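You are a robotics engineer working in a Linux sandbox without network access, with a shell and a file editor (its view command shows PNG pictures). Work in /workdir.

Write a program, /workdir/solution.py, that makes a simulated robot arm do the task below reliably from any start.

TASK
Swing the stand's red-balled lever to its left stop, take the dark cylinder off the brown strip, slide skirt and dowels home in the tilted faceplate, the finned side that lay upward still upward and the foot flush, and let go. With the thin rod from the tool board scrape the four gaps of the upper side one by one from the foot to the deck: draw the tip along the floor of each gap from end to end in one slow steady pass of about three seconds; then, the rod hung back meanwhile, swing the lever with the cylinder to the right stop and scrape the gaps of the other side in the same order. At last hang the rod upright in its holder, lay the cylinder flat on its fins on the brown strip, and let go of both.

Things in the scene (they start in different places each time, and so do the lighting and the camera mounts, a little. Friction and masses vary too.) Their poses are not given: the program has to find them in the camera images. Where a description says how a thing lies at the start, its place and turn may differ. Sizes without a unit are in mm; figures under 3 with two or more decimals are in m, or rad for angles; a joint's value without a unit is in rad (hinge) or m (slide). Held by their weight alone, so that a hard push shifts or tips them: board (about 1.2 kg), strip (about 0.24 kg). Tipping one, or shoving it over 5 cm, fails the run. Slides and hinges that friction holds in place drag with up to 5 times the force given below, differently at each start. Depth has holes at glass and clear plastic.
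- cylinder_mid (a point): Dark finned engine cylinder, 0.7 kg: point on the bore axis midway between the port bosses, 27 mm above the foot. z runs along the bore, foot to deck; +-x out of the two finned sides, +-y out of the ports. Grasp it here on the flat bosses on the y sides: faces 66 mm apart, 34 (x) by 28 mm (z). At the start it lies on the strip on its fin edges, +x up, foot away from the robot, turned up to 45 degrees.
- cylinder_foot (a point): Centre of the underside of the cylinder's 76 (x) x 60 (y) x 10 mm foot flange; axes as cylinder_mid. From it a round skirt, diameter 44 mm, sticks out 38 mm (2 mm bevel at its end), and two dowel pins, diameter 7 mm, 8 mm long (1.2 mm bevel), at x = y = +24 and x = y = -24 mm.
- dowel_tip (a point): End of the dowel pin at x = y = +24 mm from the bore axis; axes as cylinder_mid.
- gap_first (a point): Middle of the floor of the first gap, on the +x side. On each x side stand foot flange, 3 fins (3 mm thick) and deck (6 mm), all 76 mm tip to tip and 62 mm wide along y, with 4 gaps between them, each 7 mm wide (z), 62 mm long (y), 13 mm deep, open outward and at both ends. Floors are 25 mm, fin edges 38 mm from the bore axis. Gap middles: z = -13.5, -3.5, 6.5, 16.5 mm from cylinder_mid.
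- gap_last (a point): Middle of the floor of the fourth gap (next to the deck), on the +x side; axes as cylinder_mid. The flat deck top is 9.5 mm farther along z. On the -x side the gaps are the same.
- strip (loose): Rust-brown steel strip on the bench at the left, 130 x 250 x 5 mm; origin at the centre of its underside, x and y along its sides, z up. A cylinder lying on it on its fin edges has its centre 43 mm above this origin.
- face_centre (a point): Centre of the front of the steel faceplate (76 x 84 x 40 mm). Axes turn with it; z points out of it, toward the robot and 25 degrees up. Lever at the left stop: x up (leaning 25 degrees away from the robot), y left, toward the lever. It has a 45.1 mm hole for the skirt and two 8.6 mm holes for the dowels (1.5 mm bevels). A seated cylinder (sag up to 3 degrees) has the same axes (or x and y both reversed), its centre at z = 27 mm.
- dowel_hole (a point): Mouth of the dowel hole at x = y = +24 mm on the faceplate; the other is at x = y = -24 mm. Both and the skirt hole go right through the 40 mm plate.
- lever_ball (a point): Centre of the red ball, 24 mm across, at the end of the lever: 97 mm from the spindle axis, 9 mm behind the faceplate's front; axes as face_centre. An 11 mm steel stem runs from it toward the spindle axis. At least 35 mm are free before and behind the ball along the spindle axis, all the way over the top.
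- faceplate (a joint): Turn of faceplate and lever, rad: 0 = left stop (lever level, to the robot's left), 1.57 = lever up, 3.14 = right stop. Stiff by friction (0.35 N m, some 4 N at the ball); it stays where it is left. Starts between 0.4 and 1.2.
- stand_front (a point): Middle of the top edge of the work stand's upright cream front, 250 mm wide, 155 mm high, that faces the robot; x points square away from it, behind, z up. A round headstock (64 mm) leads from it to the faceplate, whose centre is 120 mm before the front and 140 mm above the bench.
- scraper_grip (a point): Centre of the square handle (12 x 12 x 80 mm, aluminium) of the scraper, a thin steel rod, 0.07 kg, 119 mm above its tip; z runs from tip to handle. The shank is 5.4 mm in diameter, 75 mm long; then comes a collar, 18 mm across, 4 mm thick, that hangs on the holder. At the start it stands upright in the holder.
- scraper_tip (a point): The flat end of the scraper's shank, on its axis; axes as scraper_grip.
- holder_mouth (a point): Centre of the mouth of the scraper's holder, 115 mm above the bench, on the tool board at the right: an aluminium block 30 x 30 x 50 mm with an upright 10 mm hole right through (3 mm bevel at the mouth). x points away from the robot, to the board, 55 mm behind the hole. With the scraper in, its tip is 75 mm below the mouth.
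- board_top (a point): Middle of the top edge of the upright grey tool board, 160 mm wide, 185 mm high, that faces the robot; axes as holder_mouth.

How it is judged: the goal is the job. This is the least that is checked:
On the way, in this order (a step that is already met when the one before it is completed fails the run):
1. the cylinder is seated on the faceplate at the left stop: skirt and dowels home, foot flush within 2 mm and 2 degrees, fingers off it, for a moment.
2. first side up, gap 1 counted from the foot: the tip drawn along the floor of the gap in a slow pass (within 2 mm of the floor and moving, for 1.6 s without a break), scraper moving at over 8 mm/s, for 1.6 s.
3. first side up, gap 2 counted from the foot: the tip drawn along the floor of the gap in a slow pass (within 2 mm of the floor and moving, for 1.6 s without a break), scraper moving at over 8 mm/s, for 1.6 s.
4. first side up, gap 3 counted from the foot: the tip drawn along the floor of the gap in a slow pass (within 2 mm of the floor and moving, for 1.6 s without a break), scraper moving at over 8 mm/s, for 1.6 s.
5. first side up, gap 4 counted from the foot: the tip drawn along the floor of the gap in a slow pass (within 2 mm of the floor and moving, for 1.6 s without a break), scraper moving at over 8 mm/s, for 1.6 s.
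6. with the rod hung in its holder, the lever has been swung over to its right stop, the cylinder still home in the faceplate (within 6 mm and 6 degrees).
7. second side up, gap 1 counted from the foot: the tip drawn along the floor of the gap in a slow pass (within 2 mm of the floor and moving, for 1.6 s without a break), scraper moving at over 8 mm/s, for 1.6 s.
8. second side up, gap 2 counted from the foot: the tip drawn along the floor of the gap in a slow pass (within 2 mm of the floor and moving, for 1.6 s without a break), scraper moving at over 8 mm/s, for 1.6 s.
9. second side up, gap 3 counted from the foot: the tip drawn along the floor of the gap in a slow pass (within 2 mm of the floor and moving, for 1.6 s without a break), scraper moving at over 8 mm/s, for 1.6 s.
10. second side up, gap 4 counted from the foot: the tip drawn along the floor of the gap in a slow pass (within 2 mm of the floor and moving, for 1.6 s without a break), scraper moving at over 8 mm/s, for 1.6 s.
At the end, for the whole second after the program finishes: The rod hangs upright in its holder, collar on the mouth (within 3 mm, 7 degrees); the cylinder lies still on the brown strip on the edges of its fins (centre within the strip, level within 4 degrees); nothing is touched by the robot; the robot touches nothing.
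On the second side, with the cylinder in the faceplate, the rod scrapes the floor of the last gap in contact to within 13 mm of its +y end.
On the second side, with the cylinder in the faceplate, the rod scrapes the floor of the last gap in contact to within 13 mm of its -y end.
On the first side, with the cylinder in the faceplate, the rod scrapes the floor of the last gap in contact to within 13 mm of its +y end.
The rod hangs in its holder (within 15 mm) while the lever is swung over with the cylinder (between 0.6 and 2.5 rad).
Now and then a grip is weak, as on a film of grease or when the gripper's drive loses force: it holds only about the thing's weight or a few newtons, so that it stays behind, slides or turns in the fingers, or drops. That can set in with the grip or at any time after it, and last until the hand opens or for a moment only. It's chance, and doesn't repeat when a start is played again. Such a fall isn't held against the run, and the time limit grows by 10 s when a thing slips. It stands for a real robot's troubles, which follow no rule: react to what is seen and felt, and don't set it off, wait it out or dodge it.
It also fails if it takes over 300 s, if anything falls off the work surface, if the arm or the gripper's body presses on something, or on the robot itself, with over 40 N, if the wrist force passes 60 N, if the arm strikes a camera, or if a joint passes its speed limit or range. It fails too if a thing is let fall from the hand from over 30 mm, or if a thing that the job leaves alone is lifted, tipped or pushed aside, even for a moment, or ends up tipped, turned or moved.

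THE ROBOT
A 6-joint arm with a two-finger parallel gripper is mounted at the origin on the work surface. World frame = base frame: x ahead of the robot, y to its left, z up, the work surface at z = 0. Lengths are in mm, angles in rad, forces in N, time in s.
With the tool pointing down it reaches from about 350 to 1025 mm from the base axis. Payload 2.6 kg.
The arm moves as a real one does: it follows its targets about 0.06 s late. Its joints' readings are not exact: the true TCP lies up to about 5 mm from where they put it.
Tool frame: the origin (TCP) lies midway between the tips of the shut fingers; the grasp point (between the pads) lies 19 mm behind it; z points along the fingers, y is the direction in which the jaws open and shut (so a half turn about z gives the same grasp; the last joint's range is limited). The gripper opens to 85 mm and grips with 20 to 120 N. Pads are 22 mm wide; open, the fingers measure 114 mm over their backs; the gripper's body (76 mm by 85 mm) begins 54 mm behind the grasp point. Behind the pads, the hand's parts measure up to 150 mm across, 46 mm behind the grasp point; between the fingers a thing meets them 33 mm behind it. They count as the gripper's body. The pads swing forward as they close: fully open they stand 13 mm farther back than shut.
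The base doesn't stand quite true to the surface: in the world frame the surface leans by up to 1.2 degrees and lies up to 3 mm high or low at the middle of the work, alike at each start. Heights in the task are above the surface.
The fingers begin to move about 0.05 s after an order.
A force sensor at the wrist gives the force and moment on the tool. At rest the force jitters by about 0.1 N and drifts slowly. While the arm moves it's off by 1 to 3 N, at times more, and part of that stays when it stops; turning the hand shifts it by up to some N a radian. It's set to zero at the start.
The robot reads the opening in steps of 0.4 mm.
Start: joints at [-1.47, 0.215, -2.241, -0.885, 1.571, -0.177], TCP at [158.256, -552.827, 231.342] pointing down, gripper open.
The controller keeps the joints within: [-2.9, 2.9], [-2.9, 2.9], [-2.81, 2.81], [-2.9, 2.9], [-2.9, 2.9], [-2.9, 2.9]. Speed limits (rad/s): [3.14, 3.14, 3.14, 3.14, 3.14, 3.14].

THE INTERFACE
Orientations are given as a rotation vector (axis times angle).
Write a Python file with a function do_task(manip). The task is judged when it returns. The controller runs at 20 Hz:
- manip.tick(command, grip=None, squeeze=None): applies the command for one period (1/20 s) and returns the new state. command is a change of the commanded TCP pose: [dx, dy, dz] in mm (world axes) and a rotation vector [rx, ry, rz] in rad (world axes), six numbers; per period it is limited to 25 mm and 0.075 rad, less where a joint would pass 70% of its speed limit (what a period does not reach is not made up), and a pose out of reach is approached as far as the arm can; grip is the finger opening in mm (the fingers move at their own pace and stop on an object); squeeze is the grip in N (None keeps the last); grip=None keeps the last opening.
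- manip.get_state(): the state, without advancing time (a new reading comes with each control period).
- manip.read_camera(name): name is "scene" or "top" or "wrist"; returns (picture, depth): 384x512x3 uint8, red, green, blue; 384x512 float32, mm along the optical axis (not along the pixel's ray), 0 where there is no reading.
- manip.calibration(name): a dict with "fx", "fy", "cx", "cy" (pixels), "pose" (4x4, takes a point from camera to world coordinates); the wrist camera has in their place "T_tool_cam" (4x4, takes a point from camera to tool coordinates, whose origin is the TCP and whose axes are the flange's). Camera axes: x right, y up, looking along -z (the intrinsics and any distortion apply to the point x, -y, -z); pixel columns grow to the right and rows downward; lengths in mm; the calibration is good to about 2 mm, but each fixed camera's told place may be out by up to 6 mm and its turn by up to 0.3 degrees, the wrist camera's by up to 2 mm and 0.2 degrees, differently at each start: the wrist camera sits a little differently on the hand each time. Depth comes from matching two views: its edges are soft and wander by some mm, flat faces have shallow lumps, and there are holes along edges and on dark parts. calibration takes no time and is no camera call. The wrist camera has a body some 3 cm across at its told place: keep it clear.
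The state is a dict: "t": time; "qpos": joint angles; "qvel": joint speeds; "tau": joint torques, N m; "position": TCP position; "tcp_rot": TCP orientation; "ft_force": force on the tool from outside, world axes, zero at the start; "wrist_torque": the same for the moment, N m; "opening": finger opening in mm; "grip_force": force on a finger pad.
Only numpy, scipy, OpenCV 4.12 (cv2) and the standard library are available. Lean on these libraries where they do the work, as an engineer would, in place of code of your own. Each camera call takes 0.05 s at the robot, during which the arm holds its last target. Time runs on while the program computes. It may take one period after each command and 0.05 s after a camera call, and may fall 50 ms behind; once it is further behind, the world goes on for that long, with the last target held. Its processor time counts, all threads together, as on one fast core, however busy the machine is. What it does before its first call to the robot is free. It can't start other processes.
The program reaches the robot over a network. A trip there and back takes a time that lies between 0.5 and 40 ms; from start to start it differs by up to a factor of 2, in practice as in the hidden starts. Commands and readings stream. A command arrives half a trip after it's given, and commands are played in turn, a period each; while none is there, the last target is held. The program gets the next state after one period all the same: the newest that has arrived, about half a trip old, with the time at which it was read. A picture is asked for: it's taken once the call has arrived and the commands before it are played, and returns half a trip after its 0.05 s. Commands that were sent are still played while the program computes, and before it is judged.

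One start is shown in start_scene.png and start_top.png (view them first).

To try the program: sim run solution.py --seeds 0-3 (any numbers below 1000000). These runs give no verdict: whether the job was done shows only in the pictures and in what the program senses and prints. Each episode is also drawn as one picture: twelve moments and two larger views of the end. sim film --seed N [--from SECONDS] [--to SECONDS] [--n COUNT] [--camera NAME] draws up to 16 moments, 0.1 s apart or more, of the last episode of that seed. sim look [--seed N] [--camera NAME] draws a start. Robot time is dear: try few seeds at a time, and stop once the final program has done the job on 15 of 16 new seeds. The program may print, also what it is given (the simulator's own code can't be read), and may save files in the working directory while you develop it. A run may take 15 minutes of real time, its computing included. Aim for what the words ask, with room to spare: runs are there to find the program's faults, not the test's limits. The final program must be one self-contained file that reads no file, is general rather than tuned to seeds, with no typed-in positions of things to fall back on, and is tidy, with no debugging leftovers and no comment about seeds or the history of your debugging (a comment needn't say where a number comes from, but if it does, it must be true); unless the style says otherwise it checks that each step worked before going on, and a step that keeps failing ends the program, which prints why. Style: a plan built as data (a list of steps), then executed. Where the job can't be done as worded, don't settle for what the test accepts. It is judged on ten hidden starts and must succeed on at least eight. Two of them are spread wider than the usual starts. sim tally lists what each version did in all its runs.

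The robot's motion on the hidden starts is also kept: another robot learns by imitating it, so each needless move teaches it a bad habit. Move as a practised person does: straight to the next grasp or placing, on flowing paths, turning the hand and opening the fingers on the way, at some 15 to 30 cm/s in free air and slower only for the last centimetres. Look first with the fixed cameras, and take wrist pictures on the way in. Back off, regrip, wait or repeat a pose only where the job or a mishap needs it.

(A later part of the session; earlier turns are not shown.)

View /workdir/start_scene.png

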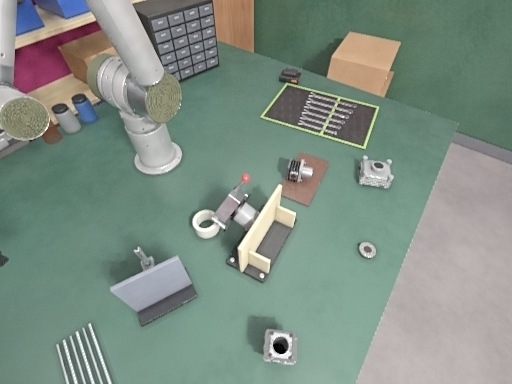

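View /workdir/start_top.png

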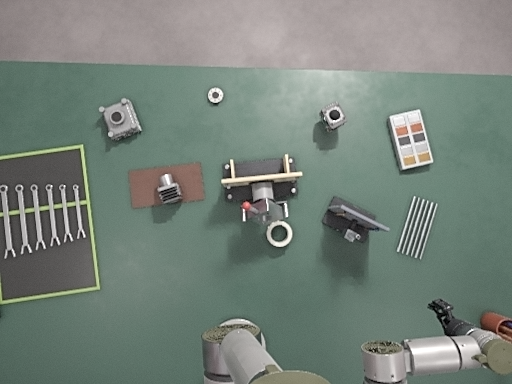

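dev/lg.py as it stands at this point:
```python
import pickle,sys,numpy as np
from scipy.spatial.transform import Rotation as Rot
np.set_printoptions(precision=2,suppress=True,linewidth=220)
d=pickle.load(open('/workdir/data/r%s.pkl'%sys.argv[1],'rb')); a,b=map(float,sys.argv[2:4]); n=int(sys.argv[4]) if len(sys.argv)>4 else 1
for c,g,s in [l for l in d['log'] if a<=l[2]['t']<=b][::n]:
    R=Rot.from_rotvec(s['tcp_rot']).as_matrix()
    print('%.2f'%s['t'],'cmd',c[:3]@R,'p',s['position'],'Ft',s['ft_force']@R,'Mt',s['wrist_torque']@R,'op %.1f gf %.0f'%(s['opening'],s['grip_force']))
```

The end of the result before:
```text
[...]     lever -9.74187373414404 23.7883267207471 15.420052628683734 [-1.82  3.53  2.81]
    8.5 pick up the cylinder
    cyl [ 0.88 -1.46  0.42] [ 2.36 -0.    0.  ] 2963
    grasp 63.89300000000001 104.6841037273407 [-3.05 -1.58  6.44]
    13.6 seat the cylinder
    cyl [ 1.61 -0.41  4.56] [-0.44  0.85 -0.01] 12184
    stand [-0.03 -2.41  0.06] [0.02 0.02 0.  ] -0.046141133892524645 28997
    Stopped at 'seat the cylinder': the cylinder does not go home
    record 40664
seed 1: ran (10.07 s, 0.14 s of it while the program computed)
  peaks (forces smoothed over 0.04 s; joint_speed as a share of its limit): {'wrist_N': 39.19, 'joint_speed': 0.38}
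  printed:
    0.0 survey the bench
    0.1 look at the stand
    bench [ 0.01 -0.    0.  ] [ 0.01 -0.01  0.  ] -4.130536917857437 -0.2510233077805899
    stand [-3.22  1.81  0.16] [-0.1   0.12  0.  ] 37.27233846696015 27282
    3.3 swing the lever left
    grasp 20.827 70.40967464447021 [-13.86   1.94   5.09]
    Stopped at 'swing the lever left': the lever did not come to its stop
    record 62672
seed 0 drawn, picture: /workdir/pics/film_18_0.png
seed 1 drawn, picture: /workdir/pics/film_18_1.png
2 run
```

```bash
cd /workdir/dev; python3 lg.py 62672 4.6 12; echo; python3 lg.py 40664 5 8.6;echo; python3 lg.py 40664 12 14; echo; python3 lg.py 40664 16.5 22 2
```

View /workdir/pics/film_18_0.png

```text
4.64 cmd [0. 0. 0.] p [512.23  15.11 182.46] Ft [ 0.15 -0.28  0.09] Mt [ 0.36 -0.02 -0.01] op 44.5 gf 0
4.69 cmd [0. 0. 0.] p [512.22  14.91 182.46] Ft [ 0.06 -0.22  0.43] Mt [ 0.35 -0.01 -0.  ] op 37.8 gf 0
4.74 cmd [0. 0. 0.] p [512.28  14.68 182.5 ] Ft [-0.02 -0.47  0.08] Mt [ 0.35 -0.01 -0.01] op 32.5 gf 0
4.79 cmd [0. 0. 0.] p [512.18  14.48 182.42] Ft [-0.15 -0.1  -0.11] Mt [ 0.35  0.   -0.01] op 32.1 gf 0
4.84 cmd [0. 0. 0.] p [511.93  14.4  182.22] Ft [-0.15 -0.24 -0.02] Mt [ 0.35 -0.   -0.  ] op 31.4 gf 0
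4.89 cmd [0. 0. 0.] p [511.81  14.31 181.96] Ft [-0.24 -0.34 -0.13] Mt [ 0.36 -0.   -0.  ] op 30.4 gf 0
4.94 cmd [0. 0. 0.] p [511.69  14.2  181.76] Ft [-0.09 -0.45 -0.07] Mt [ 0.34 -0.   -0.01] op 29.3 gf 0
4.99 cmd [0. 0. 0.] p [511.69  14.16 181.71] Ft [ 0.14 -0.14  0.06] Mt [ 0.35 -0.01 -0.01] op 28.2 gf 0
5.04 cmd [0. 0. 0.] p [511.66  14.09 181.72] Ft [-0.43  2.47 -1.5 ] Mt [-0.19 -0.08  0.  ] op 27.2 gf 1
5.09 cmd [0.   0.04 0.  ] p [511.46  14.04 181.8 ] Ft [-1.43  9.21 -4.59] Mt [-1.55 -0.27  0.04] op 26.5 gf 5
5.14 cmd [0.   0.24 0.  ] p [511.23  13.97 181.9 ] Ft [-2.84 16.04 -8.75] Mt [-3.   -0.53  0.07] op 25.4 gf 8
5.19 cmd [-0.    0.44  0.  ] p [511.12  13.96 181.98] Ft [-3.08 16.49 -9.  ] Mt [-3.01 -0.54  0.07] op 25.1 gf 8
5.24 cmd [0.   0.46 0.  ] p [511.09  13.94 181.91] Ft [ -3.62  16.98 -11.61] Mt [-3.19 -0.61  0.08] op 25.1 gf 9
5.29 cmd [0.   0.47 0.  ] p [511.03  13.95 181.91] Ft [ -2.9   15.19 -12.03] Mt [-2.82 -0.48  0.08] op 25.1 gf 8
5.34 cmd [0.   0.42 0.  ] p [510.99  13.93 181.88] Ft [ -2.98  14.39 -13.73] Mt [-2.73 -0.48  0.06] op 25.1 gf 7
5.39 cmd [-0.    0.39  0.  ] p [510.94  13.92 181.84] Ft [ -3.5   13.56 -14.99] Mt [-2.56 -0.58  0.08] op 25.1 gf 7
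5.44 cmd [-0.    0.37  0.  ] p [510.69  13.85 181.64] Ft [ -1.99   9.32 -10.88] Mt [-1.67 -0.33  0.04] op 25.1 gf 5
5.49 cmd [-0.    0.24  0.  ] p [509.63  13.72 180.4 ] Ft [ 0.03  0.3  -1.4 ] Mt [ 0.15  0.03 -0.01] op 25.1 gf 1
5.54 cmd [0. 0. 0.] p [508.12  13.71 179.08] Ft [-0.2  -0.78  0.65] Mt [ 0.37 -0.01 -0.01] op 25.1 gf 0
5.59 cmd [0. 0. 0.] p [507.96  13.81 179.28] Ft [-0.26 -1.71  1.63] Mt [ 0.59  0.01 -0.01] op 24.4 gf 1
5.64 cmd [0. 0. 0.] p [508.31  13.91 179.75] Ft [ 0.32 -9.75  6.51] Mt [ 2.05  0.11 -0.02] op 23.3 gf 5
5.69 cmd [ 0.   -0.24 -0.  ] p [508.35  13.92 179.79] Ft [  1.1  -13.43   8.66] Mt [ 2.78  0.17 -0.02] op 22.6 gf 18
5.74 cmd [ 0.   -0.35 -0.  ] p [508.31  13.93 179.84] Ft [  1.79 -16.99  11.58] Mt [ 3.53  0.36 -0.04] op 22.6 gf 20
5.79 cmd [ 0.   -0.45 -0.  ] p [508.32  13.93 179.83] Ft [  1.71 -16.5   11.22] Mt [ 3.42  0.29 -0.04] op 22.6 gf 20
5.84 cmd [ 0.   -0.44 -0.  ] p [508.32  13.92 179.81] Ft [  1.91 -16.27  10.59] Mt [ 3.34  0.32 -0.04] op 22.6 gf 20
5.89 cmd [ 0.   -0.43 -0.  ] p [508.31  13.93 179.83] Ft [  1.64 -16.66  11.41] Mt [ 3.46  0.32 -0.05] op 22.6 gf 20
5.94 cmd [ 0.   -0.44 -0.  ] p [508.32  13.92 179.82] Ft [  1.62 -16.2   10.86] Mt [ 3.39  0.32 -0.04] op 22.6 gf 20
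5.99 cmd [ 0.   -0.43 -0.  ] p [508.32  13.91 179.82] Ft [  1.6  -16.13  11.14] Mt [ 3.4   0.3  -0.04] op 22.6 gf 20
6.04 cmd [ 0.   -0.43 -0.  ] p [508.31  13.92 179.83] Ft [  1.78 -16.51  11.06] Mt [ 3.42  0.32 -0.04] op 22.6 gf 20
6.09 cmd [ 0.   -0.44 -0.  ] p [508.31  13.92 179.82] Ft [  1.59 -16.36  11.05] Mt [ 3.39  0.31 -0.03] op 22.6 gf 20
6.14 cmd [ 0.   -0.44 -0.  ] p [508.34  13.92 179.81] Ft [  1.32 -14.4   10.95] Mt [ 3.06  0.25 -0.03] op 22.6 gf 20
6.19 cmd [ 0.   -0.38 -0.  ] p [508.41  13.91 179.74] Ft [ 0.04 -8.11  8.08] Mt [ 1.81  0.01 -0.01] op 22.6 gf 20
6.24 cmd [ 0.   -0.19 -0.  ] p [508.47  13.9  179.68] Ft [-0.98 -2.15  5.49] Mt [ 0.67 -0.18  0.01] op 22.6 gf 20
6.29 cmd [ 0.   -0.01 -0.  ] p [508.56  13.9  179.63] Ft [-2.56  4.81  4.07] Mt [-0.68 -0.45  0.03] op 22.6 gf 21
6.34 cmd [-0.    0.07  0.  ] p [508.69  13.89 179.67] Ft [-4.98 15.36 -1.63] Mt [-2.79 -0.91  0.07] op 21.2 gf 50
6.39 cmd [-0.    0.28  0.  ] p [508.69  13.9  179.77] Ft [-4.09 14.06  1.39] Mt [-2.49 -0.75  0.08] op 20.8 gf 70
6.44 cmd [-0.76  0.25  0.99] p [508.69  13.91 179.77] Ft [-4.56 13.73  1.91] Mt [-2.52 -0.86  0.08] op 20.8 gf 70
6.49 cmd [-1.48  0.23  2.02] p [508.72  13.9  179.76] Ft [-4.4  15.05  1.01] Mt [-2.74 -0.82  0.08] op 20.8 gf 70
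6.54 cmd [-2.12  0.25  3.1 ] p [508.76  13.9  179.73] Ft [-5.62 19.61 -0.59] Mt [-3.72 -1.07  0.09] op 20.8 gf 71
6.59 cmd [-2.67  0.35  4.23] p [508.86  13.88 179.6 ] Ft [-3.06 28.25 -9.53] Mt [-5.52 -0.55  0.12] op 20.8 gf 72
6.64 cmd [-3.06  0.54  5.45] p [508.62  14.35 178.85] Ft [ -1.02  36.62 -16.65] Mt [-7.22 -0.25  0.1 ] op 20.8 gf 72
6.69 cmd [-3.09  0.62  6.54] p [506.81  16.63 175.58] Ft [ -3.06  35.63 -18.72] Mt [-6.96 -0.55  0.12] op 20.8 gf 73
6.74 cmd [-2.23  0.62  5.54] p [504.27  19.51 170.95] Ft [ -5.41  31.44 -20.49] Mt [-6.3  -0.85  0.12] op 20.8 gf 73
6.79 cmd [-1.65  0.63  4.65] p [501.57  22.18 165.95] Ft [ -6.93  26.01 -19.93] Mt [-5.33 -0.8   0.11] op 20.8 gf 73
6.84 cmd [-1.22  0.52  3.88] p [499.02  24.34 161.09] Ft [ -7.38  19.2  -16.67] Mt [-3.69 -0.75  0.07] op 20.8 gf 72
6.89 cmd [-0.9   0.39  3.24] p [497.08  25.78 157.28] Ft [ -5.95  16.79 -17.78] Mt [-3.15 -0.73  0.06] op 20.8 gf 73
6.94 cmd [-0.65  0.34  2.69] p [495.58  26.75 154.3 ] Ft [ -7.    15.15 -18.09] Mt [-2.78 -0.75  0.05] op 20.8 gf 73
6.99 cmd [-0.52  0.31  2.23] p [494.3   27.49 151.73] Ft [ -6.76  13.23 -17.65] Mt [-2.44 -0.81  0.04] op 20.8 gf 73
7.04 cmd [-0.4   0.26  1.84] p [493.23  28.03 149.57] Ft [ -6.82  11.24 -16.82] Mt [-2.06 -0.81  0.03] op 20.8 gf 73
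7.09 cmd [-0.32  0.22  1.52] p [492.4   28.43 147.86] Ft [ -6.65  10.51 -16.63] Mt [-1.75 -0.8   0.02] op 20.8 gf 73
7.14 cmd [-0.26  0.21  1.26] p [491.7   28.72 146.45] Ft [ -7.16   9.66 -16.84] Mt [-1.65 -0.85  0.02] op 20.8 gf 73
7.19 cmd [-0.23  0.19  1.04] p [491.15  28.95 145.31] Ft [ -6.84   8.58 -15.85] Mt [-1.34 -0.79  0.  ] op 20.8 gf 73
7.24 cmd [-0.2   0.16  0.86] p [490.7   29.11 144.38] Ft [ -6.56   7.25 -15.9 ] Mt [-1.21 -0.82  0.  ] op 20.8 gf 73
7.29 cmd [-0.17  0.13  0.71] p [490.33  29.24 143.61] Ft [ -6.22   6.63 -16.22] Mt [-1.07 -0.77 -0.  ] op 20.8 gf 73
7.34 cmd [-0.15  0.12  0.59] p [490.06  29.33 143.05] Ft [ -6.75   6.43 -16.43] Mt [-1.01 -0.75  0.  ] op 20.8 gf 73
7.39 cmd [-0.16  0.12  0.59] p [489.85  29.4  142.59] Ft [ -5.92   5.72 -16.16] Mt [-0.82 -0.72 -0.01] op 20.8 gf 73
7.44 cmd [-0.13  0.1   0.59] p [489.61  29.47 142.12] Ft [ -6.19   4.88 -15.73] Mt [-0.67 -0.74  0.  ] op 20.8 gf 73
7.49 cmd [-0.13  0.09  0.59] p [489.41  29.53 141.7 ] Ft [ -6.03   4.28 -15.76] Mt [-0.6  -0.69 -0.  ] op 20.8 gf 73
7.54 cmd [-0.12  0.08  0.59] p [489.21  29.58 141.29] Ft [ -6.08   4.29 -15.81] Mt [-0.56 -0.69  0.  ] op 20.8 gf 73
7.59 cmd [-0.12  0.08  0.6 ] p [489.    29.64 140.83] Ft [ -5.97   3.72 -15.85] Mt [-0.51 -0.65 -0.01] op 20.8 gf 73
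7.64 cmd [-0.11  0.06  0.6 ] p [488.77  29.7  140.35] Ft [ -5.86   3.45 -16.08] Mt [-0.47 -0.65 -0.02] op 20.8 gf 73
7.69 cmd [-0.1   0.06  0.6 ] p [488.55  29.76 139.88] Ft [ -5.58   2.94 -15.67] Mt [-0.33 -0.62 -0.02] op 20.8 gf 73
7.74 cmd [-0.09  0.05  0.6 ] p [488.28  29.82 139.33] Ft [ -5.55   2.24 -15.95] Mt [-0.22 -0.64 -0.02] op 20.8 gf 73
7.79 cmd [-0.09  0.04  0.6 ] p [488.03  29.87 138.81] Ft [ -5.55   2.16 -15.81] Mt [-0.2  -0.62 -0.01] op 20.8 gf 73
7.84 cmd [-0.08  0.03  0.6 ] p [487.82  29.92 138.32] Ft [ -6.19   2.28 -15.9 ] Mt [-0.22 -0.64 -0.02] op 20.8 gf 73
7.89 cmd [-0.09  0.04  0.6 ] p [487.56  29.97 137.79] Ft [ -5.78   1.92 -15.83] Mt [-0.22 -0.62 -0.02] op 20.8 gf 73
7.94 cmd [-0.07  0.03  0.6 ] p [487.32  30.03 137.26] Ft [ -5.08   2.15 -15.94] Mt [-0.16 -0.54 -0.03] op 20.8 gf 73
7.99 cmd [-0.05  0.03  0.6 ] p [487.04  30.07 136.68] Ft [ -5.29   1.56 -15.82] Mt [-0.1  -0.57 -0.03] op 20.8 gf 73
8.04 cmd [-0.05  0.02  0.6 ] p [486.77  30.12 136.12] Ft [ -5.06   1.58 -15.35] Mt [-0.08 -0.53 -0.02] op 20.8 gf 73
8.09 cmd [-0.04  0.02  0.6 ] p [486.53  30.16 135.6 ] Ft [ -5.53   1.88 -15.79] Mt [-0.14 -0.57 -0.02] op 20.8 gf 73
8.14 cmd [-0.05  0.03  0.6 ] p [486.29  30.18 135.06] Ft [ -5.68   1.74 -15.97] Mt [-0.14 -0.55 -0.03] op 20.8 gf 73
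8.19 cmd [-0.04  0.03  0.6 ] p [486.04  30.22 134.52] Ft [ -5.92   1.73 -15.43] Mt [-0.07 -0.57 -0.02] op 20.8 gf 73
8.24 cmd [-0.04  0.03  0.6 ] p [485.75  30.25 133.93] Ft [ -5.74   1.34 -14.94] Mt [-0.02 -0.59 -0.02] op 20.8 gf 73
8.29 cmd [-0.03  0.02  0.6 ] p [485.5   30.27 133.38] Ft [ -5.65   1.72 -15.32] Mt [-0.03 -0.56 -0.03] op 20.8 gf 73
8.34 cmd [-0.03  0.03  0.6 ] p [485.26  30.29 132.85] Ft [ -5.19   1.34 -15.38] Mt [-0.07 -0.56 -0.03] op 20.8 gf 73
8.39 cmd [-0.01  0.02  0.6 ] p [485.01  30.3  132.31] Ft [ -5.37   1.72 -15.48] Mt [-0.09 -0.54 -0.02] op 20.8 gf 73
8.44 cmd [-0.01  0.03  0.6 ] p [484.75  30.32 131.76] Ft [ -5.34   1.52 -14.75] Mt [-0.05 -0.55 -0.02] op 20.8 gf 73
8.49 cmd [-0.    0.02  0.6 ] p [484.48  30.33 131.16] Ft [ -5.31   0.91 -14.76] Mt [ 0.03 -0.53 -0.03] op 20.8 gf 73
8.54 cmd [0.   0.01 0.6 ] p [484.23  30.32 130.62] Ft [ -5.31   1.37 -14.71] Mt [ 0.   -0.49 -0.03] op 20.8 gf 73
8.59 cmd [0.01 0.02 0.6 ] p [483.99  30.33 130.1 ] Ft [ -5.2    1.56 -14.98] Mt [-0.06 -0.47 -0.04] op 20.8 gf 73
8.64 cmd [0.02 0.02 0.6 ] p [483.74  30.33 129.54] Ft [ -5.08   1.99 -15.08] Mt [-0.07 -0.44 -0.04] op 20.8 gf 73
8.69 cmd [0.02 0.03 0.6 ] p [483.48  30.33 128.99] Ft [ -4.49   1.24 -14.22] Mt [ 0.03 -0.4  -0.02] op 20.8 gf 73
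8.74 cmd [0.04 0.02 0.6 ] p [483.21  30.32 128.39] Ft [ -4.37   1.04 -14.42] Mt [ 0.05 -0.38 -0.04] op 20.8 gf 73

5.03 cmd [0. 0. 0.] p [513.09  98.17 207.26] Ft [ 0.03 -0.48  0.5 ] Mt [ 0.37  0.01 -0.  ] op 44.5 gf 0
5.08 cmd [0. 0. 0.] p [513.09  98.09 207.2 ] Ft [ 0.22 -0.67  0.41] Mt [ 0.36  0.02 -0.01] op 37.8 gf 0
5.12 cmd [0. 0. 0.] p [513.06  98.04 207.12] Ft [ 0.16 -0.29  0.37] Mt [ 0.36  0.01 -0.01] op 32.5 gf 0
5.17 cmd [0. 0. 0.] p [512.82  98.   206.91] Ft [ 0.57 -0.21  0.3 ] Mt [ 0.35  0.   -0.  ] op 32.1 gf 0
5.22 cmd [0. 0. 0.] p [512.61  98.01 206.69] Ft [ 0.21 -0.41  0.22] Mt [ 0.37  0.   -0.  ] op 31.4 gf 0
5.28 cmd [0. 0. 0.] p [512.56  97.99 206.62] Ft [ 0.33 -0.3   0.21] Mt [0.36 0.01 0.  ] op 30.4 gf 0
5.33 cmd [0. 0. 0.] p [512.58  97.99 206.61] Ft [ 0.19 -0.49  0.13] Mt [0.37 0.01 0.01] op 29.3 gf 0
5.38 cmd [0. 0. 0.] p [512.57  97.99 206.6 ] Ft [ 0.07 -0.33  0.15] Mt [0.36 0.01 0.  ] op 28.2 gf 0
5.42 cmd [0. 0. 0.] p [512.56  97.98 206.57] Ft [ 0.28 -0.41  0.15] Mt [ 0.36  0.01 -0.  ] op 27.2 gf 0
5.47 cmd [0. 0. 0.] p [512.55  97.97 206.57] Ft [ 0.24 -0.31  0.13] Mt [ 0.35  0.01 -0.  ] op 26.5 gf 0
5.53 cmd [0. 0. 0.] p [512.56  97.98 206.57] Ft [ 0.39 -0.38  0.15] Mt [ 0.36  0.01 -0.  ] op 25.4 gf 0
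5.58 cmd [0. 0. 0.] p [512.55  97.99 206.55] Ft [ 0.15 -0.61  0.35] Mt [0.39 0.02 0.  ] op 24.4 gf 0
5.62 cmd [0. 0. 0.] p [512.76  97.95 206.61] Ft [-0.23 -3.44  0.96] Mt [ 0.95 -0.04 -0.01] op 23.3 gf 4
5.67 cmd [-0.   -0.04 -0.  ] p [512.82  97.93 206.61] Ft [-0.01 -1.28 -1.32] Mt [ 0.44 -0.02 -0.01] op 22.6 gf 17
5.72 cmd [0. 0. 0.] p [512.86  97.93 206.68] Ft [ 0.59 -1.02 -1.66] Mt [0.4  0.07 0.  ] op 21.9 gf 33
5.78 cmd [0. 0. 0.] p [512.95  97.92 206.79] Ft [ 0.56  1.95 -4.87] Mt [-0.22  0.07  0.  ] op 20.8 gf 65
5.83 cmd [-1.1   0.02  0.59] p [512.94  97.91 206.84] Ft [ 0.64 -0.5  -0.93] Mt [ 0.35  0.1  -0.01] op 20.5 gf 70
5.88 cmd [-2.13  0.    1.31] p [512.96  97.92 206.82] Ft [ 0.62  2.2  -3.62] Mt [-0.18  0.06 -0.01] op 20.5 gf 70
5.92 cmd [-3.15  0.03  2.04] p [513.06  97.92 206.7 ] Ft [  3.79  13.66 -12.69] Mt [-2.54  0.74  0.04] op 20.5 gf 71
5.97 cmd [-4.13  0.26  2.83] p [513.03  98.94 206.12] Ft [  6.4   19.86 -14.58] Mt [-3.81  1.13  0.06] op 20.5 gf 71
6.03 cmd [-4.91  0.39  3.87] p [512.73 102.31 204.32] Ft [  4.73  19.59 -15.37] Mt [-3.73  1.12  0.03] op 20.5 gf 71
6.08 cmd [-5.54  0.39  5.06] p [512.29 106.39 201.92] Ft [  5.46  19.6  -15.96] Mt [-3.78  1.38  0.03] op 20.5 gf 71
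6.12 cmd [-5.12  0.4   5.48] p [511.58 111.25 198.7 ] Ft [  6.64  19.26 -16.95] Mt [-3.74  1.7   0.03] op 20.5 gf 71
6.17 cmd [-4.66  0.4   5.87] p [510.52 116.91 194.47] Ft [  6.5   17.64 -18.37] Mt [-3.25  1.76  0.09] op 20.5 gf 72
6.22 cmd [-4.18  0.38  6.23] p [509.2  122.61 189.68] Ft [  6.    14.83 -17.01] Mt [-2.68  1.54  0.04] op 20.5 gf 72
6.28 cmd [-3.65  0.33  6.55] p [507.67 127.85 184.58] Ft [  4.31  12.93 -16.97] Mt [-2.24  1.39  0.03] op 20.5 gf 72
6.33 cmd [-3.09  0.3   6.71] p [505.94 132.69 179.18] Ft [  4.16  11.25 -17.14] Mt [-1.84  1.15  0.04] op 20.5 gf 72
6.38 cmd [-2.14  0.26  5.71] p [504.   137.08 173.49] Ft [  1.94   8.52 -16.94] Mt [-1.54  0.93  0.05] op 20.5 gf 72
6.42 cmd [-1.51  0.2   4.8 ] p [501.95 140.89 167.77] Ft [  0.32   6.93 -16.35] Mt [-1.03  0.61  0.05] op 20.5 gf 73
6.47 cmd [-1.07  0.16  4.01] p [500.07 143.79 162.76] Ft [ -1.49   5.22 -16.88] Mt [-0.67  0.3   0.04] op 20.5 gf 73
6.53 cmd [-0.78  0.12  3.33] p [498.51 145.84 158.69] Ft [ -1.33   4.38 -16.39] Mt [-0.63  0.21  0.01] op 20.5 gf 73
6.58 cmd [-0.55  0.1   2.77] p [497.19 147.35 155.32] Ft [ -2.58   3.7  -15.75] Mt [-0.34  0.02  0.02] op 20.5 gf 73
6.62 cmd [-0.42  0.08  2.29] p [496.09 148.48 152.53] Ft [ -3.1    3.59 -15.91] Mt [-0.33 -0.06  0.02] op 20.5 gf 73
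6.67 cmd [-0.32  0.07  1.9 ] p [495.16 149.32 150.23] Ft [ -3.51   3.09 -16.12] Mt [-0.4  -0.11 -0.01] op 20.5 gf 73
6.72 cmd [-0.25  0.06  1.57] p [494.39 149.98 148.32] Ft [ -3.7    2.69 -16.27] Mt [-0.35 -0.15  0.02] op 20.5 gf 73
6.78 cmd [-0.2   0.05  1.3 ] p [493.75 150.48 146.75] Ft [ -3.52   2.96 -15.53] Mt [-0.27 -0.2   0.01] op 20.5 gf 73
6.83 cmd [-0.16  0.05  1.07] p [493.21 150.86 145.44] Ft [ -3.88   2.53 -15.86] Mt [-0.29 -0.21  0.01] op 20.5 gf 73
6.88 cmd [-0.14  0.04  0.88] p [492.76 151.17 144.38] Ft [ -3.96   2.41 -15.68] Mt [-0.25 -0.22 -0.01] op 20.5 gf 73
6.92 cmd [-0.12  0.04  0.73] p [492.39 151.42 143.48] Ft [ -4.27   2.54 -15.43] Mt [-0.17 -0.24  0.01] op 20.5 gf 73
6.97 cmd [-0.11  0.04  0.6 ] p [492.1  151.6  142.77] Ft [ -4.02   2.41 -15.65] Mt [-0.2  -0.23  0.03] op 20.5 gf 73
7.03 cmd [-0.1   0.04  0.6 ] p [491.85 151.75 142.18] Ft [ -3.46   2.21 -15.34] Mt [-0.25 -0.18  0.02] op 20.5 gf 73
7.08 cmd [-0.08  0.04  0.6 ] p [491.62 151.88 141.65] Ft [ -3.75   2.08 -15.41] Mt [-0.2  -0.18 -0.01] op 20.5 gf 73
7.12 cmd [-0.08  0.03  0.6 ] p [491.42 152.01 141.16] Ft [ -3.68   2.38 -15.36] Mt [-0.13 -0.21  0.01] op 20.5 gf 73
7.17 cmd [-0.07  0.04  0.6 ] p [491.22 152.12 140.66] Ft [ -3.96   2.08 -15.16] Mt [-0.11 -0.2   0.  ] op 20.5 gf 73
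7.22 cmd [-0.07  0.03  0.6 ] p [490.99 152.23 140.14] Ft [ -3.93   1.72 -15.31] Mt [-0.1  -0.18 -0.  ] op 20.5 gf 73
7.28 cmd [-0.07  0.03  0.6 ] p [490.76 152.35 139.63] Ft [ -3.8    1.48 -15.23] Mt [-0.11 -0.16  0.01] op 20.5 gf 74
7.33 cmd [-0.06  0.02  0.6 ] p [490.54 152.46 139.11] Ft [ -3.7    1.08 -15.3 ] Mt [-0.08 -0.17 -0.01] op 20.5 gf 74
7.38 cmd [-0.05  0.01  0.6 ] p [490.3  152.58 138.54] Ft [ -3.75   0.9  -15.32] Mt [-0.06 -0.17 -0.01] op 20.5 gf 74
7.42 cmd [-0.05  0.01  0.6 ] p [490.08 152.69 138.01] Ft [ -3.61   1.3  -14.73] Mt [ 0.02 -0.18 -0.01] op 20.5 gf 74
7.47 cmd [-0.04  0.02  0.6 ] p [489.84 152.8  137.46] Ft [ -3.67   1.05 -14.97] Mt [ 0.01 -0.18 -0.  ] op 20.5 gf 74
7.53 cmd [-0.03  0.01  0.6 ] p [489.61 152.89 136.92] Ft [ -3.85   1.09 -15.26] Mt [-0.02 -0.18 -0.  ] op 20.5 gf 74
7.58 cmd [-0.03  0.01  0.6 ] p [489.37 152.99 136.39] Ft [ -3.81   1.18 -15.11] Mt [-0.12 -0.18  0.  ] op 20.5 gf 74
7.62 cmd [-0.03  0.02  0.6 ] p [489.12 153.09 135.82] Ft [ -4.01   0.88 -14.7 ] Mt [-0.02 -0.2  -0.01] op 20.5 gf 74
7.67 cmd [-0.02  0.01  0.6 ] p [488.89 153.2  135.27] Ft [ -4.04   1.13 -14.83] Mt [ 0.07 -0.24  0.  ] op 20.5 gf 74
7.72 cmd [-0.02  0.01  0.6 ] p [488.66 153.29 134.73] Ft [ -4.06   1.13 -14.69] Mt [ 0.04 -0.23 -0.01] op 20.5 gf 74
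7.78 cmd [-0.01  0.01  0.6 ] p [488.41 153.36 134.19] Ft [ -4.3    0.97 -14.99] Mt [ 0.02 -0.22 -0.  ] op 20.5 gf 74
7.83 cmd [-0.01  0.01  0.6 ] p [488.2  153.44 133.66] Ft [ -4.16   1.1  -15.08] Mt [-0.01 -0.2  -0.  ] op 20.5 gf 74
7.88 cmd [-0.01  0.01  0.6 ] p [487.93 153.52 133.09] Ft [ -4.37   0.75 -15.02] Mt [ 0.02 -0.23 -0.02] op 20.5 gf 74
7.92 cmd [-0.    0.01  0.6 ] p [487.68 153.6  132.53] Ft [ -4.24   0.85 -14.93] Mt [ 0.03 -0.25 -0.02] op 20.5 gf 74
7.97 cmd [0.   0.01 0.6 ] p [487.46 153.67 132.  ] Ft [ -3.89   1.06 -14.64] Mt [ 0.08 -0.25 -0.01] op 20.5 gf 74
8.03 cmd [0.02 0.01 0.6 ] p [487.22 153.73 131.44] Ft [ -4.06   0.97 -14.86] Mt [ 0.05 -0.26  0.  ] op 20.5 gf 74
8.07 cmd [0.02 0.01 0.6 ] p [486.98 153.79 130.9 ] Ft [ -4.59   0.97 -15.11] Mt [ 0.02 -0.25  0.01] op 20.5 gf 74
8.12 cmd [0.01 0.01 0.6 ] p [486.73 153.86 130.36] Ft [ -4.36   0.94 -14.9 ] Mt [ 0.03 -0.28 -0.01] op 20.5 gf 74
8.18 cmd [0.02 0.01 0.6 ] p [486.47 153.92 129.79] Ft [ -4.56   0.9  -14.92] Mt [ 0.04 -0.29 -0.01] op 20.5 gf 74
8.22 cmd [0.03 0.01 0.6 ] p [486.25 153.97 129.26] Ft [ -4.28   1.1  -14.95] Mt [ 0.1  -0.31 -0.01] op 20.5 gf 74
8.28 cmd [0.04 0.01 0.6 ] p [486.14 154.01 128.85] Ft [ -3.37   6.83 -21.11] Mt [-1.11 -0.06  0.05] op 20.5 gf 75
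8.32 cmd [0.07 0.13 0.59] p [486.18 154.   128.81] Ft [ -1.77   9.84 -23.64] Mt [-1.72  0.17  0.07] op 20.5 gf 75
8.38 cmd [0. 0. 0.] p [486.21 154.01 128.75] Ft [ -1.3   13.69 -27.38] Mt [-2.53  0.32  0.09] op 20.5 gf 75
8.43 cmd [0. 0. 0.] p [486.02 154.07 128.56] Ft [ -2.13   4.29 -16.17] Mt [-0.5  -0.18  0.02] op 21.9 gf 34
8.47 cmd [0. 0. 0.] p [482.86 153.51 125.64] Ft [-0.28 -0.42 -0.42] Mt [ 0.39 -0.05 -0.01] op 28.9 gf 0
8.53 cmd [-0.    0.   -0.17] p [479.97 153.23 123.23] Ft [ 0.6  -0.05  2.78] Mt [ 0.32  0.06 -0.  ] op 36.4 gf 0
8.57 cmd [-0.   -0.   -0.78] p [480.6  153.57 123.84] Ft [ 0.11 -0.61  0.09] Mt [0.36 0.   0.  ] op 43.8 gf 0

12.03 cmd [-0.1   0.13  5.49] p [423.54 323.7  106.07] Ft [-2.85  1.06  0.39] Mt [-0.02 -0.11 -0.03] op 85.1 gf 0
12.07 cmd [-0.06  0.08  5.5 ] p [423.19 323.61 100.05] Ft [-2.2   0.22  0.17] Mt [-0.   -0.1  -0.01] op 85.1 gf 0
12.12 cmd [-0.02  0.04  5.5 ] p [423.03 323.58  94.25] Ft [-2.33  1.    0.16] Mt [-0.01 -0.1  -0.02] op 85.1 gf 0
12.18 cmd [0.   0.01 5.5 ] p [423.03 323.63  88.63] Ft [-2.52  0.55  0.56] Mt [-0.01 -0.11 -0.02] op 85.1 gf 0
12.22 cmd [0.01 0.   5.5 ] p [422.94 323.59  83.01] Ft [-2.5   0.31 -0.55] Mt [ 0.   -0.08 -0.02] op 85.1 gf 0
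12.28 cmd [0.02 0.   5.5 ] p [422.63 323.46  77.27] Ft [-2.57 -0.37  0.09] Mt [ 0.01 -0.09 -0.03] op 85.1 gf 0
12.32 cmd [0.02 0.   5.5 ] p [422.21 323.24  71.5 ] Ft [-2.39 -0.19 -0.17] Mt [ 0.   -0.09 -0.03] op 85.1 gf 0
12.38 cmd [0.03 0.   5.5 ] p [421.62 322.96  65.67] Ft [-2.61  0.19  0.28] Mt [-0.01 -0.09 -0.02] op 85.1 gf 0
12.43 cmd [0.04 0.   5.36] p [420.88 322.58  59.79] Ft [-2.47 -0.12  0.19] Mt [-0.02 -0.08 -0.02] op 85.1 gf 0
12.47 cmd [0.04 0.   4.82] p [420.19 322.26  53.92] Ft [-3.03 -0.03 -0.36] Mt [-0.01 -0.11 -0.01] op 85.1 gf 0
12.53 cmd [0.03 0.   3.79] p [420.09 322.18  48.47] Ft [-2.48 -0.33  0.38] Mt [-0.01 -0.1  -0.02] op 85.1 gf 0
12.57 cmd [0.02 0.   2.47] p [420.02 322.07  43.59] Ft [-2.2  -0.06  0.41] Mt [-0.   -0.08 -0.02] op 85.1 gf 0
12.62 cmd [0.01 0.   1.24] p [419.97 322.08  39.76] Ft [-2.89  0.24  1.04] Mt [ 0.   -0.11 -0.03] op 85.1 gf 0
12.68 cmd [0.   0.   0.41] p [420.42 322.29  37.77] Ft [-2.85  0.49  1.07] Mt [-0.01 -0.1  -0.02] op 85.1 gf 0
12.72 cmd [0.   0.   0.06] p [421.21 322.68  37.45] Ft [-2.56  0.35  0.36] Mt [-0.01 -0.09 -0.03] op 85.1 gf 0
12.78 cmd [0. 0. 0.] p [422.01 323.15  38.09] Ft [-2.39  0.14  0.25] Mt [-0.   -0.09 -0.02] op 85.1 gf 0
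12.82 cmd [0. 0. 0.] p [422.58 323.47  38.53] Ft [-2.    0.3  -0.35] Mt [-0.01 -0.06 -0.02] op 85.1 gf 0
12.88 cmd [0. 0. 0.] p [422.54 323.36  38.29] Ft [-2.58  0.34  0.29] Mt [-0.01 -0.1  -0.02] op 85.1 gf 0
12.93 cmd [0. 0. 0.] p [422.68 323.47  38.46] Ft [-2.46  0.66  0.12] Mt [-0.01 -0.09 -0.02] op 83.7 gf 0
12.97 cmd [0. 0. 0.] p [422.82 323.6   38.56] Ft [-2.3   0.52 -0.15] Mt [-0.01 -0.09 -0.02] op 77.3 gf 0
13.03 cmd [0. 0. 0.] p [422.82 323.5   38.43] Ft [-2.64  0.75  0.21] Mt [-0.   -0.11 -0.03] op 74.1 gf 0
13.07 cmd [0. 0. 0.] p [423.07 323.4   38.56] Ft [-2.18  0.62  0.03] Mt [-0.02 -0.09 -0.01] op 73.4 gf 0
13.12 cmd [0. 0. 0.] p [423.29 323.27  38.6 ] Ft [-2.41  0.52 -0.25] Mt [-0.01 -0.09 -0.02] op 72.4 gf 0
13.18 cmd [0. 0. 0.] p [423.38 323.12  38.54] Ft [-2.52  0.44  0.05] Mt [-0.   -0.1  -0.02] op 71.3 gf 0
13.22 cmd [0. 0. 0.] p [423.54 323.03  38.61] Ft [-2.68  0.66 -0.11] Mt [-0.01 -0.09 -0.03] op 70.2 gf 0
13.28 cmd [0. 0. 0.] p [423.64 322.94  38.6 ] Ft [-2.58  0.55  0.29] Mt [-0.02 -0.1  -0.03] op 69.2 gf 0
13.32 cmd [0. 0. 0.] p [423.69 322.84  38.58] Ft [-2.81  0.68  0.17] Mt [-0.01 -0.1  -0.02] op 68.5 gf 0
13.38 cmd [0. 0. 0.] p [423.77 322.81  38.62] Ft [-2.56  0.53  0.05] Mt [-0.01 -0.11 -0.01] op 67.4 gf 0
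13.43 cmd [0. 0. 0.] p [423.86 322.7   38.63] Ft [-2.81  0.52 -0.86] Mt [-0.16 -0.11 -0.  ] op 66.4 gf 1
13.47 cmd [0. 0. 0.] p [424.01 322.71  38.94] Ft [-1.54  0.58  1.28] Mt [-0.05  0.15 -0.04] op 65.7 gf 23
13.53 cmd [0. 0. 0.] p [424.04 322.77  39.14] Ft [-0.92  0.52  1.35] Mt [-0.1   0.24 -0.02] op 65.0 gf 50
13.57 cmd [0. 0. 0.] p [424.3  322.91  39.54] Ft [-5.34  0.4  -6.84] Mt [-0.09 -0.74 -0.01] op 63.9 gf 105
13.62 cmd [-0.   0.  -0.1] p [424.42 322.97  39.64] Ft [-2.69  0.61 -1.26] Mt [-0.12 -0.18 -0.02] op 63.5 gf 121
13.68 cmd [-0.   -0.   -0.48] p [424.4  322.95  39.66] Ft [-1.49  0.24  2.64] Mt [-0.02  0.02 -0.04] op 63.5 gf 121
13.72 cmd [-0.   -0.   -1.26] p [424.34 322.92  39.66] Ft [-1.8   0.5   3.38] Mt [-0.09  0.03 -0.03] op 63.5 gf 121
13.78 cmd [-0.   -0.   -2.46] p [424.02 322.73  39.9 ] Ft [-3.44  0.7   7.76] Mt [-0.02 -0.28 -0.01] op 63.5 gf 122
13.82 cmd [-0.01 -0.   -4.01] p [424.32 322.94  41.3 ] Ft [-3.18  0.31  8.57] Mt [-0.   -0.22 -0.02] op 63.5 gf 122
13.88 cmd [-0.01 -0.   -5.75] p [424.86 323.26  44.32] Ft [-2.92 -0.24  8.13] Mt [ 0.03 -0.19 -0.02] op 63.5 gf 122
13.93 cmd [-0.06  0.06 -7.44] p [425.38 323.54  48.83] Ft [-3.21  0.71  8.85] Mt [ 0.01 -0.21 -0.02] op 63.5 gf 122
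13.97 cmd [-0.25  0.31 -8.77] p [425.79 323.68  55.34] Ft [-3.09  0.01  6.73] Mt [-0.01 -0.16 -0.04] op 63.5 gf 122

16.52 cmd [0.9  0.01 0.01] p [402.81  64.29 160.71] Ft [1.38 0.68 6.91] Mt [-0.05  0.81 -0.03] op 63.5 gf 122
16.62 cmd [0.89 0.01 0.01] p [403.98  64.27 160.9 ] Ft [0.8  0.66 6.18] Mt [-0.    0.73 -0.02] op 63.5 gf 122
16.72 cmd [0.88 0.01 0.01] p [405.92  64.   160.49] Ft [0.65 0.18 6.82] Mt [-0.02  0.74 -0.02] op 63.5 gf 122
16.82 cmd [ 0.46  0.   -0.04] p [407.02  63.99 159.81] Ft [-9.62  1.25  4.26] Mt [-0.17 -1.4   0.06] op 63.5 gf 122
16.92 cmd [-0.13 -0.   -0.04] p [406.52  64.18 158.47] Ft [-16.73   1.05   2.35] Mt [-0.08 -2.89  0.05] op 63.5 gf 122
17.02 cmd [-0.27 -0.   -0.05] p [406.52  64.19 158.42] Ft [-16.34   1.06   2.87] Mt [-0.06 -2.85  0.05] op 63.5 gf 122
17.12 cmd [-0.25 -0.   -0.05] p [406.51  64.18 158.41] Ft [-16.59   1.09   2.6 ] Mt [-0.05 -2.88  0.05] op 63.5 gf 122
17.22 cmd [-0.25 -0.   -0.05] p [406.51  64.18 158.41] Ft [-16.51   1.08   2.72] Mt [-0.05 -2.88  0.04] op 63.5 gf 122
17.32 cmd [-0.24 -0.   -0.05] p [406.5   64.19 158.4 ] Ft [-16.46   1.18   2.63] Mt [-0.05 -2.89  0.04] op 63.5 gf 122
17.42 cmd [-0.25 -0.   -0.05] p [406.5   64.18 158.39] Ft [-16.62   1.18   2.81] Mt [-0.06 -2.88  0.05] op 63.5 gf 122
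17.52 cmd [-0.2  -0.   -0.04] p [406.58  64.17 158.52] Ft [-11.29   0.79   6.77] Mt [ 0.01 -1.95  0.03] op 63.5 gf 122
17.62 cmd [0.28 0.   0.02] p [406.7   64.12 158.78] Ft [-9.11  0.98  8.54] Mt [-0.02 -1.59  0.03] op 63.5 gf 122
17.72 cmd [0.16 0.   0.  ] p [406.7   64.12 158.77] Ft [-10.23   0.68   8.17] Mt [-0.02 -1.71  0.03] op 63.5 gf 122
17.82 cmd [0.17 0.   0.  ] p [406.68  64.12 158.76] Ft [-10.21   1.02   7.85] Mt [-0.03 -1.73  0.03] op 63.5 gf 122
17.92 cmd [0.17 0.   0.  ] p [406.68  64.12 158.75] Ft [-10.21   0.84   7.81] Mt [-0.   -1.73  0.03] op 63.5 gf 122
18.02 cmd [0.17 0.   0.  ] p [406.68  64.12 158.76] Ft [-10.25   0.9    8.02] Mt [-0.01 -1.73  0.03] op 63.5 gf 122
18.12 cmd [0.17 0.   0.  ] p [406.68  64.11 158.75] Ft [-10.06   0.78   7.71] Mt [-0.01 -1.73  0.02] op 63.5 gf 122
18.22 cmd [0.18 0.   0.  ] p [406.68  64.12 158.75] Ft [-10.07   0.92   7.71] Mt [-0.01 -1.73  0.03] op 63.5 gf 122
18.32 cmd [0.18 0.   0.  ] p [406.7   64.12 158.77] Ft [-10.61   1.13   7.85] Mt [-0.02 -1.84  0.04] op 63.5 gf 122
18.42 cmd [0.02 0.   0.  ] p [406.72  64.13 158.73] Ft [-17.17   1.42   4.7 ] Mt [-0.13 -3.07  0.08] op 63.5 gf 122
18.52 cmd [-0.27 -0.   -0.03] p [406.7   64.13 158.7 ] Ft [-18.99   1.61   3.41] Mt [-0.14 -3.42  0.09] op 63.5 gf 122
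18.62 cmd [-0.27 -0.   -0.03] p [406.71  64.13 158.7 ] Ft [-19.34   1.68   3.3 ] Mt [-0.15 -3.45  0.09] op 63.5 gf 122
18.72 cmd [-0.27 -0.   -0.03] p [406.7   64.12 158.7 ] Ft [-19.18   1.58   3.39] Mt [-0.14 -3.43  0.09] op 63.5 gf 122
18.82 cmd [-0.27 -0.   -0.03] p [406.71  64.12 158.7 ] Ft [-19.21   1.49   3.45] Mt [-0.15 -3.43  0.09] op 63.5 gf 122
18.92 cmd [-0.27 -0.   -0.03] p [406.7   64.13 158.69] Ft [-19.17   1.53   3.58] Mt [-0.15 -3.44  0.09] op 63.5 gf 122
19.02 cmd [-0.27 -0.   -0.01] p [406.79  64.11 158.84] Ft [-13.11   1.51   7.89] Mt [-0.08 -2.39  0.05] op 63.5 gf 122
19.12 cmd [0.12 0.   0.03] p [406.97  64.08 159.21] Ft [-11.68   1.09   8.58] Mt [-0.06 -2.13  0.06] op 63.5 gf 122
19.22 cmd [0.04 0.   0.  ] p [406.96  64.09 159.22] Ft [-12.79   0.82   7.82] Mt [-0.04 -2.3   0.05] op 63.5 gf 122
19.32 cmd [0.01 0.   0.  ] p [406.96  64.08 159.23] Ft [-12.83   0.99   7.93] Mt [-0.06 -2.33  0.05] op 63.5 gf 122
19.42 cmd [0.01 0.   0.  ] p [406.98  64.09 159.24] Ft [-12.9    1.09   7.78] Mt [-0.06 -2.32  0.06] op 63.5 gf 122
19.52 cmd [0. 0. 0.] p [406.96  64.09 159.23] Ft [-12.89   0.96   7.79] Mt [-0.06 -2.32  0.05] op 63.5 gf 122
19.62 cmd [0.01 0.   0.  ] p [406.97  64.08 159.24] Ft [-12.78   0.92   7.8 ] Mt [-0.05 -2.31  0.05] op 63.5 gf 122
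19.72 cmd [0.01 0.   0.  ] p [406.97  64.08 159.24] Ft [-12.96   0.94   7.75] Mt [-0.06 -2.32  0.06] op 63.5 gf 122
19.82 cmd [0.02 0.   0.  ] p [406.98  64.08 159.24] Ft [-12.85   1.02   7.8 ] Mt [-0.05 -2.32  0.05] op 63.5 gf 122
19.92 cmd [0.01 0.   0.  ] p [406.97  64.09 159.24] Ft [-12.68   0.96   7.93] Mt [-0.06 -2.32  0.05] op 63.5 gf 122
20.02 cmd [0.02 0.   0.  ] p [406.97  64.09 159.23] Ft [-12.74   0.88   7.94] Mt [-0.06 -2.32  0.05] op 63.5 gf 122
20.12 cmd [0.02 0.   0.  ] p [406.98  64.09 159.24] Ft [-12.96   0.93   7.87] Mt [-0.05 -2.31  0.06] op 63.5 gf 122
20.22 cmd [0.01 0.   0.  ] p [406.97  64.08 159.24] Ft [-12.81   0.96   7.84] Mt [-0.07 -2.31  0.05] op 63.5 gf 122
20.32 cmd [0.01 0.   0.  ] p [406.97  64.08 159.24] Ft [-12.79   1.01   7.74] Mt [-0.06 -2.31  0.05] op 63.5 gf 122
20.42 cmd [0.01 0.   0.  ] p [406.98  64.09 159.24] Ft [-12.81   0.96   7.85] Mt [-0.06 -2.31  0.06] op 63.5 gf 122
20.52 cmd [0.01 0.   0.  ] p [406.96  64.08 159.23] Ft [-12.84   0.98   7.86] Mt [-0.06 -2.31  0.05] op 63.5 gf 122
20.62 cmd [0.01 0.   0.  ] p [406.97  64.09 159.24] Ft [-12.71   0.88   7.95] Mt [-0.06 -2.3   0.05] op 63.5 gf 122
20.72 cmd [0.01 0.   0.  ] p [406.98  64.09 159.24] Ft [-12.83   0.93   7.8 ] Mt [-0.06 -2.31  0.06] op 63.5 gf 122
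20.82 cmd [0.01 0.   0.  ] p [406.97  64.09 159.24] Ft [-12.67   0.9    7.83] Mt [-0.05 -2.31  0.06] op 63.5 gf 122
20.92 cmd [0.01 0.   0.  ] p [406.98  64.08 159.24] Ft [-12.96   0.79   7.95] Mt [-0.06 -2.31  0.05] op 63.5 gf 122
21.02 cmd [0.02 0.   0.  ] p [406.97  64.08 159.24] Ft [-12.94   0.88   7.85] Mt [-0.06 -2.31  0.05] op 63.5 gf 122
21.12 cmd [0.01 0.   0.  ] p [406.97  64.08 159.23] Ft [-12.78   0.76   8.11] Mt [-0.06 -2.31  0.05] op 63.5 gf 122
21.22 cmd [0.01 0.   0.  ] p [406.97  64.09 159.23] Ft [-12.58   1.     7.74] Mt [-0.05 -2.31  0.06] op 63.5 gf 122
21.32 cmd [0.01 0.   0.  ] p [406.98  64.08 159.25] Ft [-12.62   0.8    8.23] Mt [-0.06 -2.31  0.06] op 63.5 gf 122
21.42 cmd [0.02 0.   0.  ] p [406.98  64.09 159.24] Ft [-12.84   0.87   7.98] Mt [-0.06 -2.32  0.06] op 63.5 gf 122
21.52 cmd [0.01 0.   0.  ] p [406.97  64.08 159.23] Ft [-12.82   1.01   7.69] Mt [-0.05 -2.32  0.05] op 63.5 gf 122
21.62 cmd [0.02 0.   0.  ] p [406.97  64.09 159.24] Ft [-12.75   0.86   7.92] Mt [-0.06 -2.32  0.06] op 63.5 gf 122
21.72 cmd [0.02 0.   0.  ] p [406.97  64.09 159.24] Ft [-12.53   0.85   7.77] Mt [-0.06 -2.3   0.06] op 63.5 gf 122
21.82 cmd [0.02 0.   0.  ] p [406.97  64.09 159.24] Ft [-12.73   0.87   7.83] Mt [-0.05 -2.32  0.06] op 63.5 gf 122
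21.92 cmd [0.02 0.   0.  ] p [406.98  64.09 159.24] Ft [-12.85   0.92   7.79] Mt [-0.06 -2.31  0.05] op 63.5 gf 122
```

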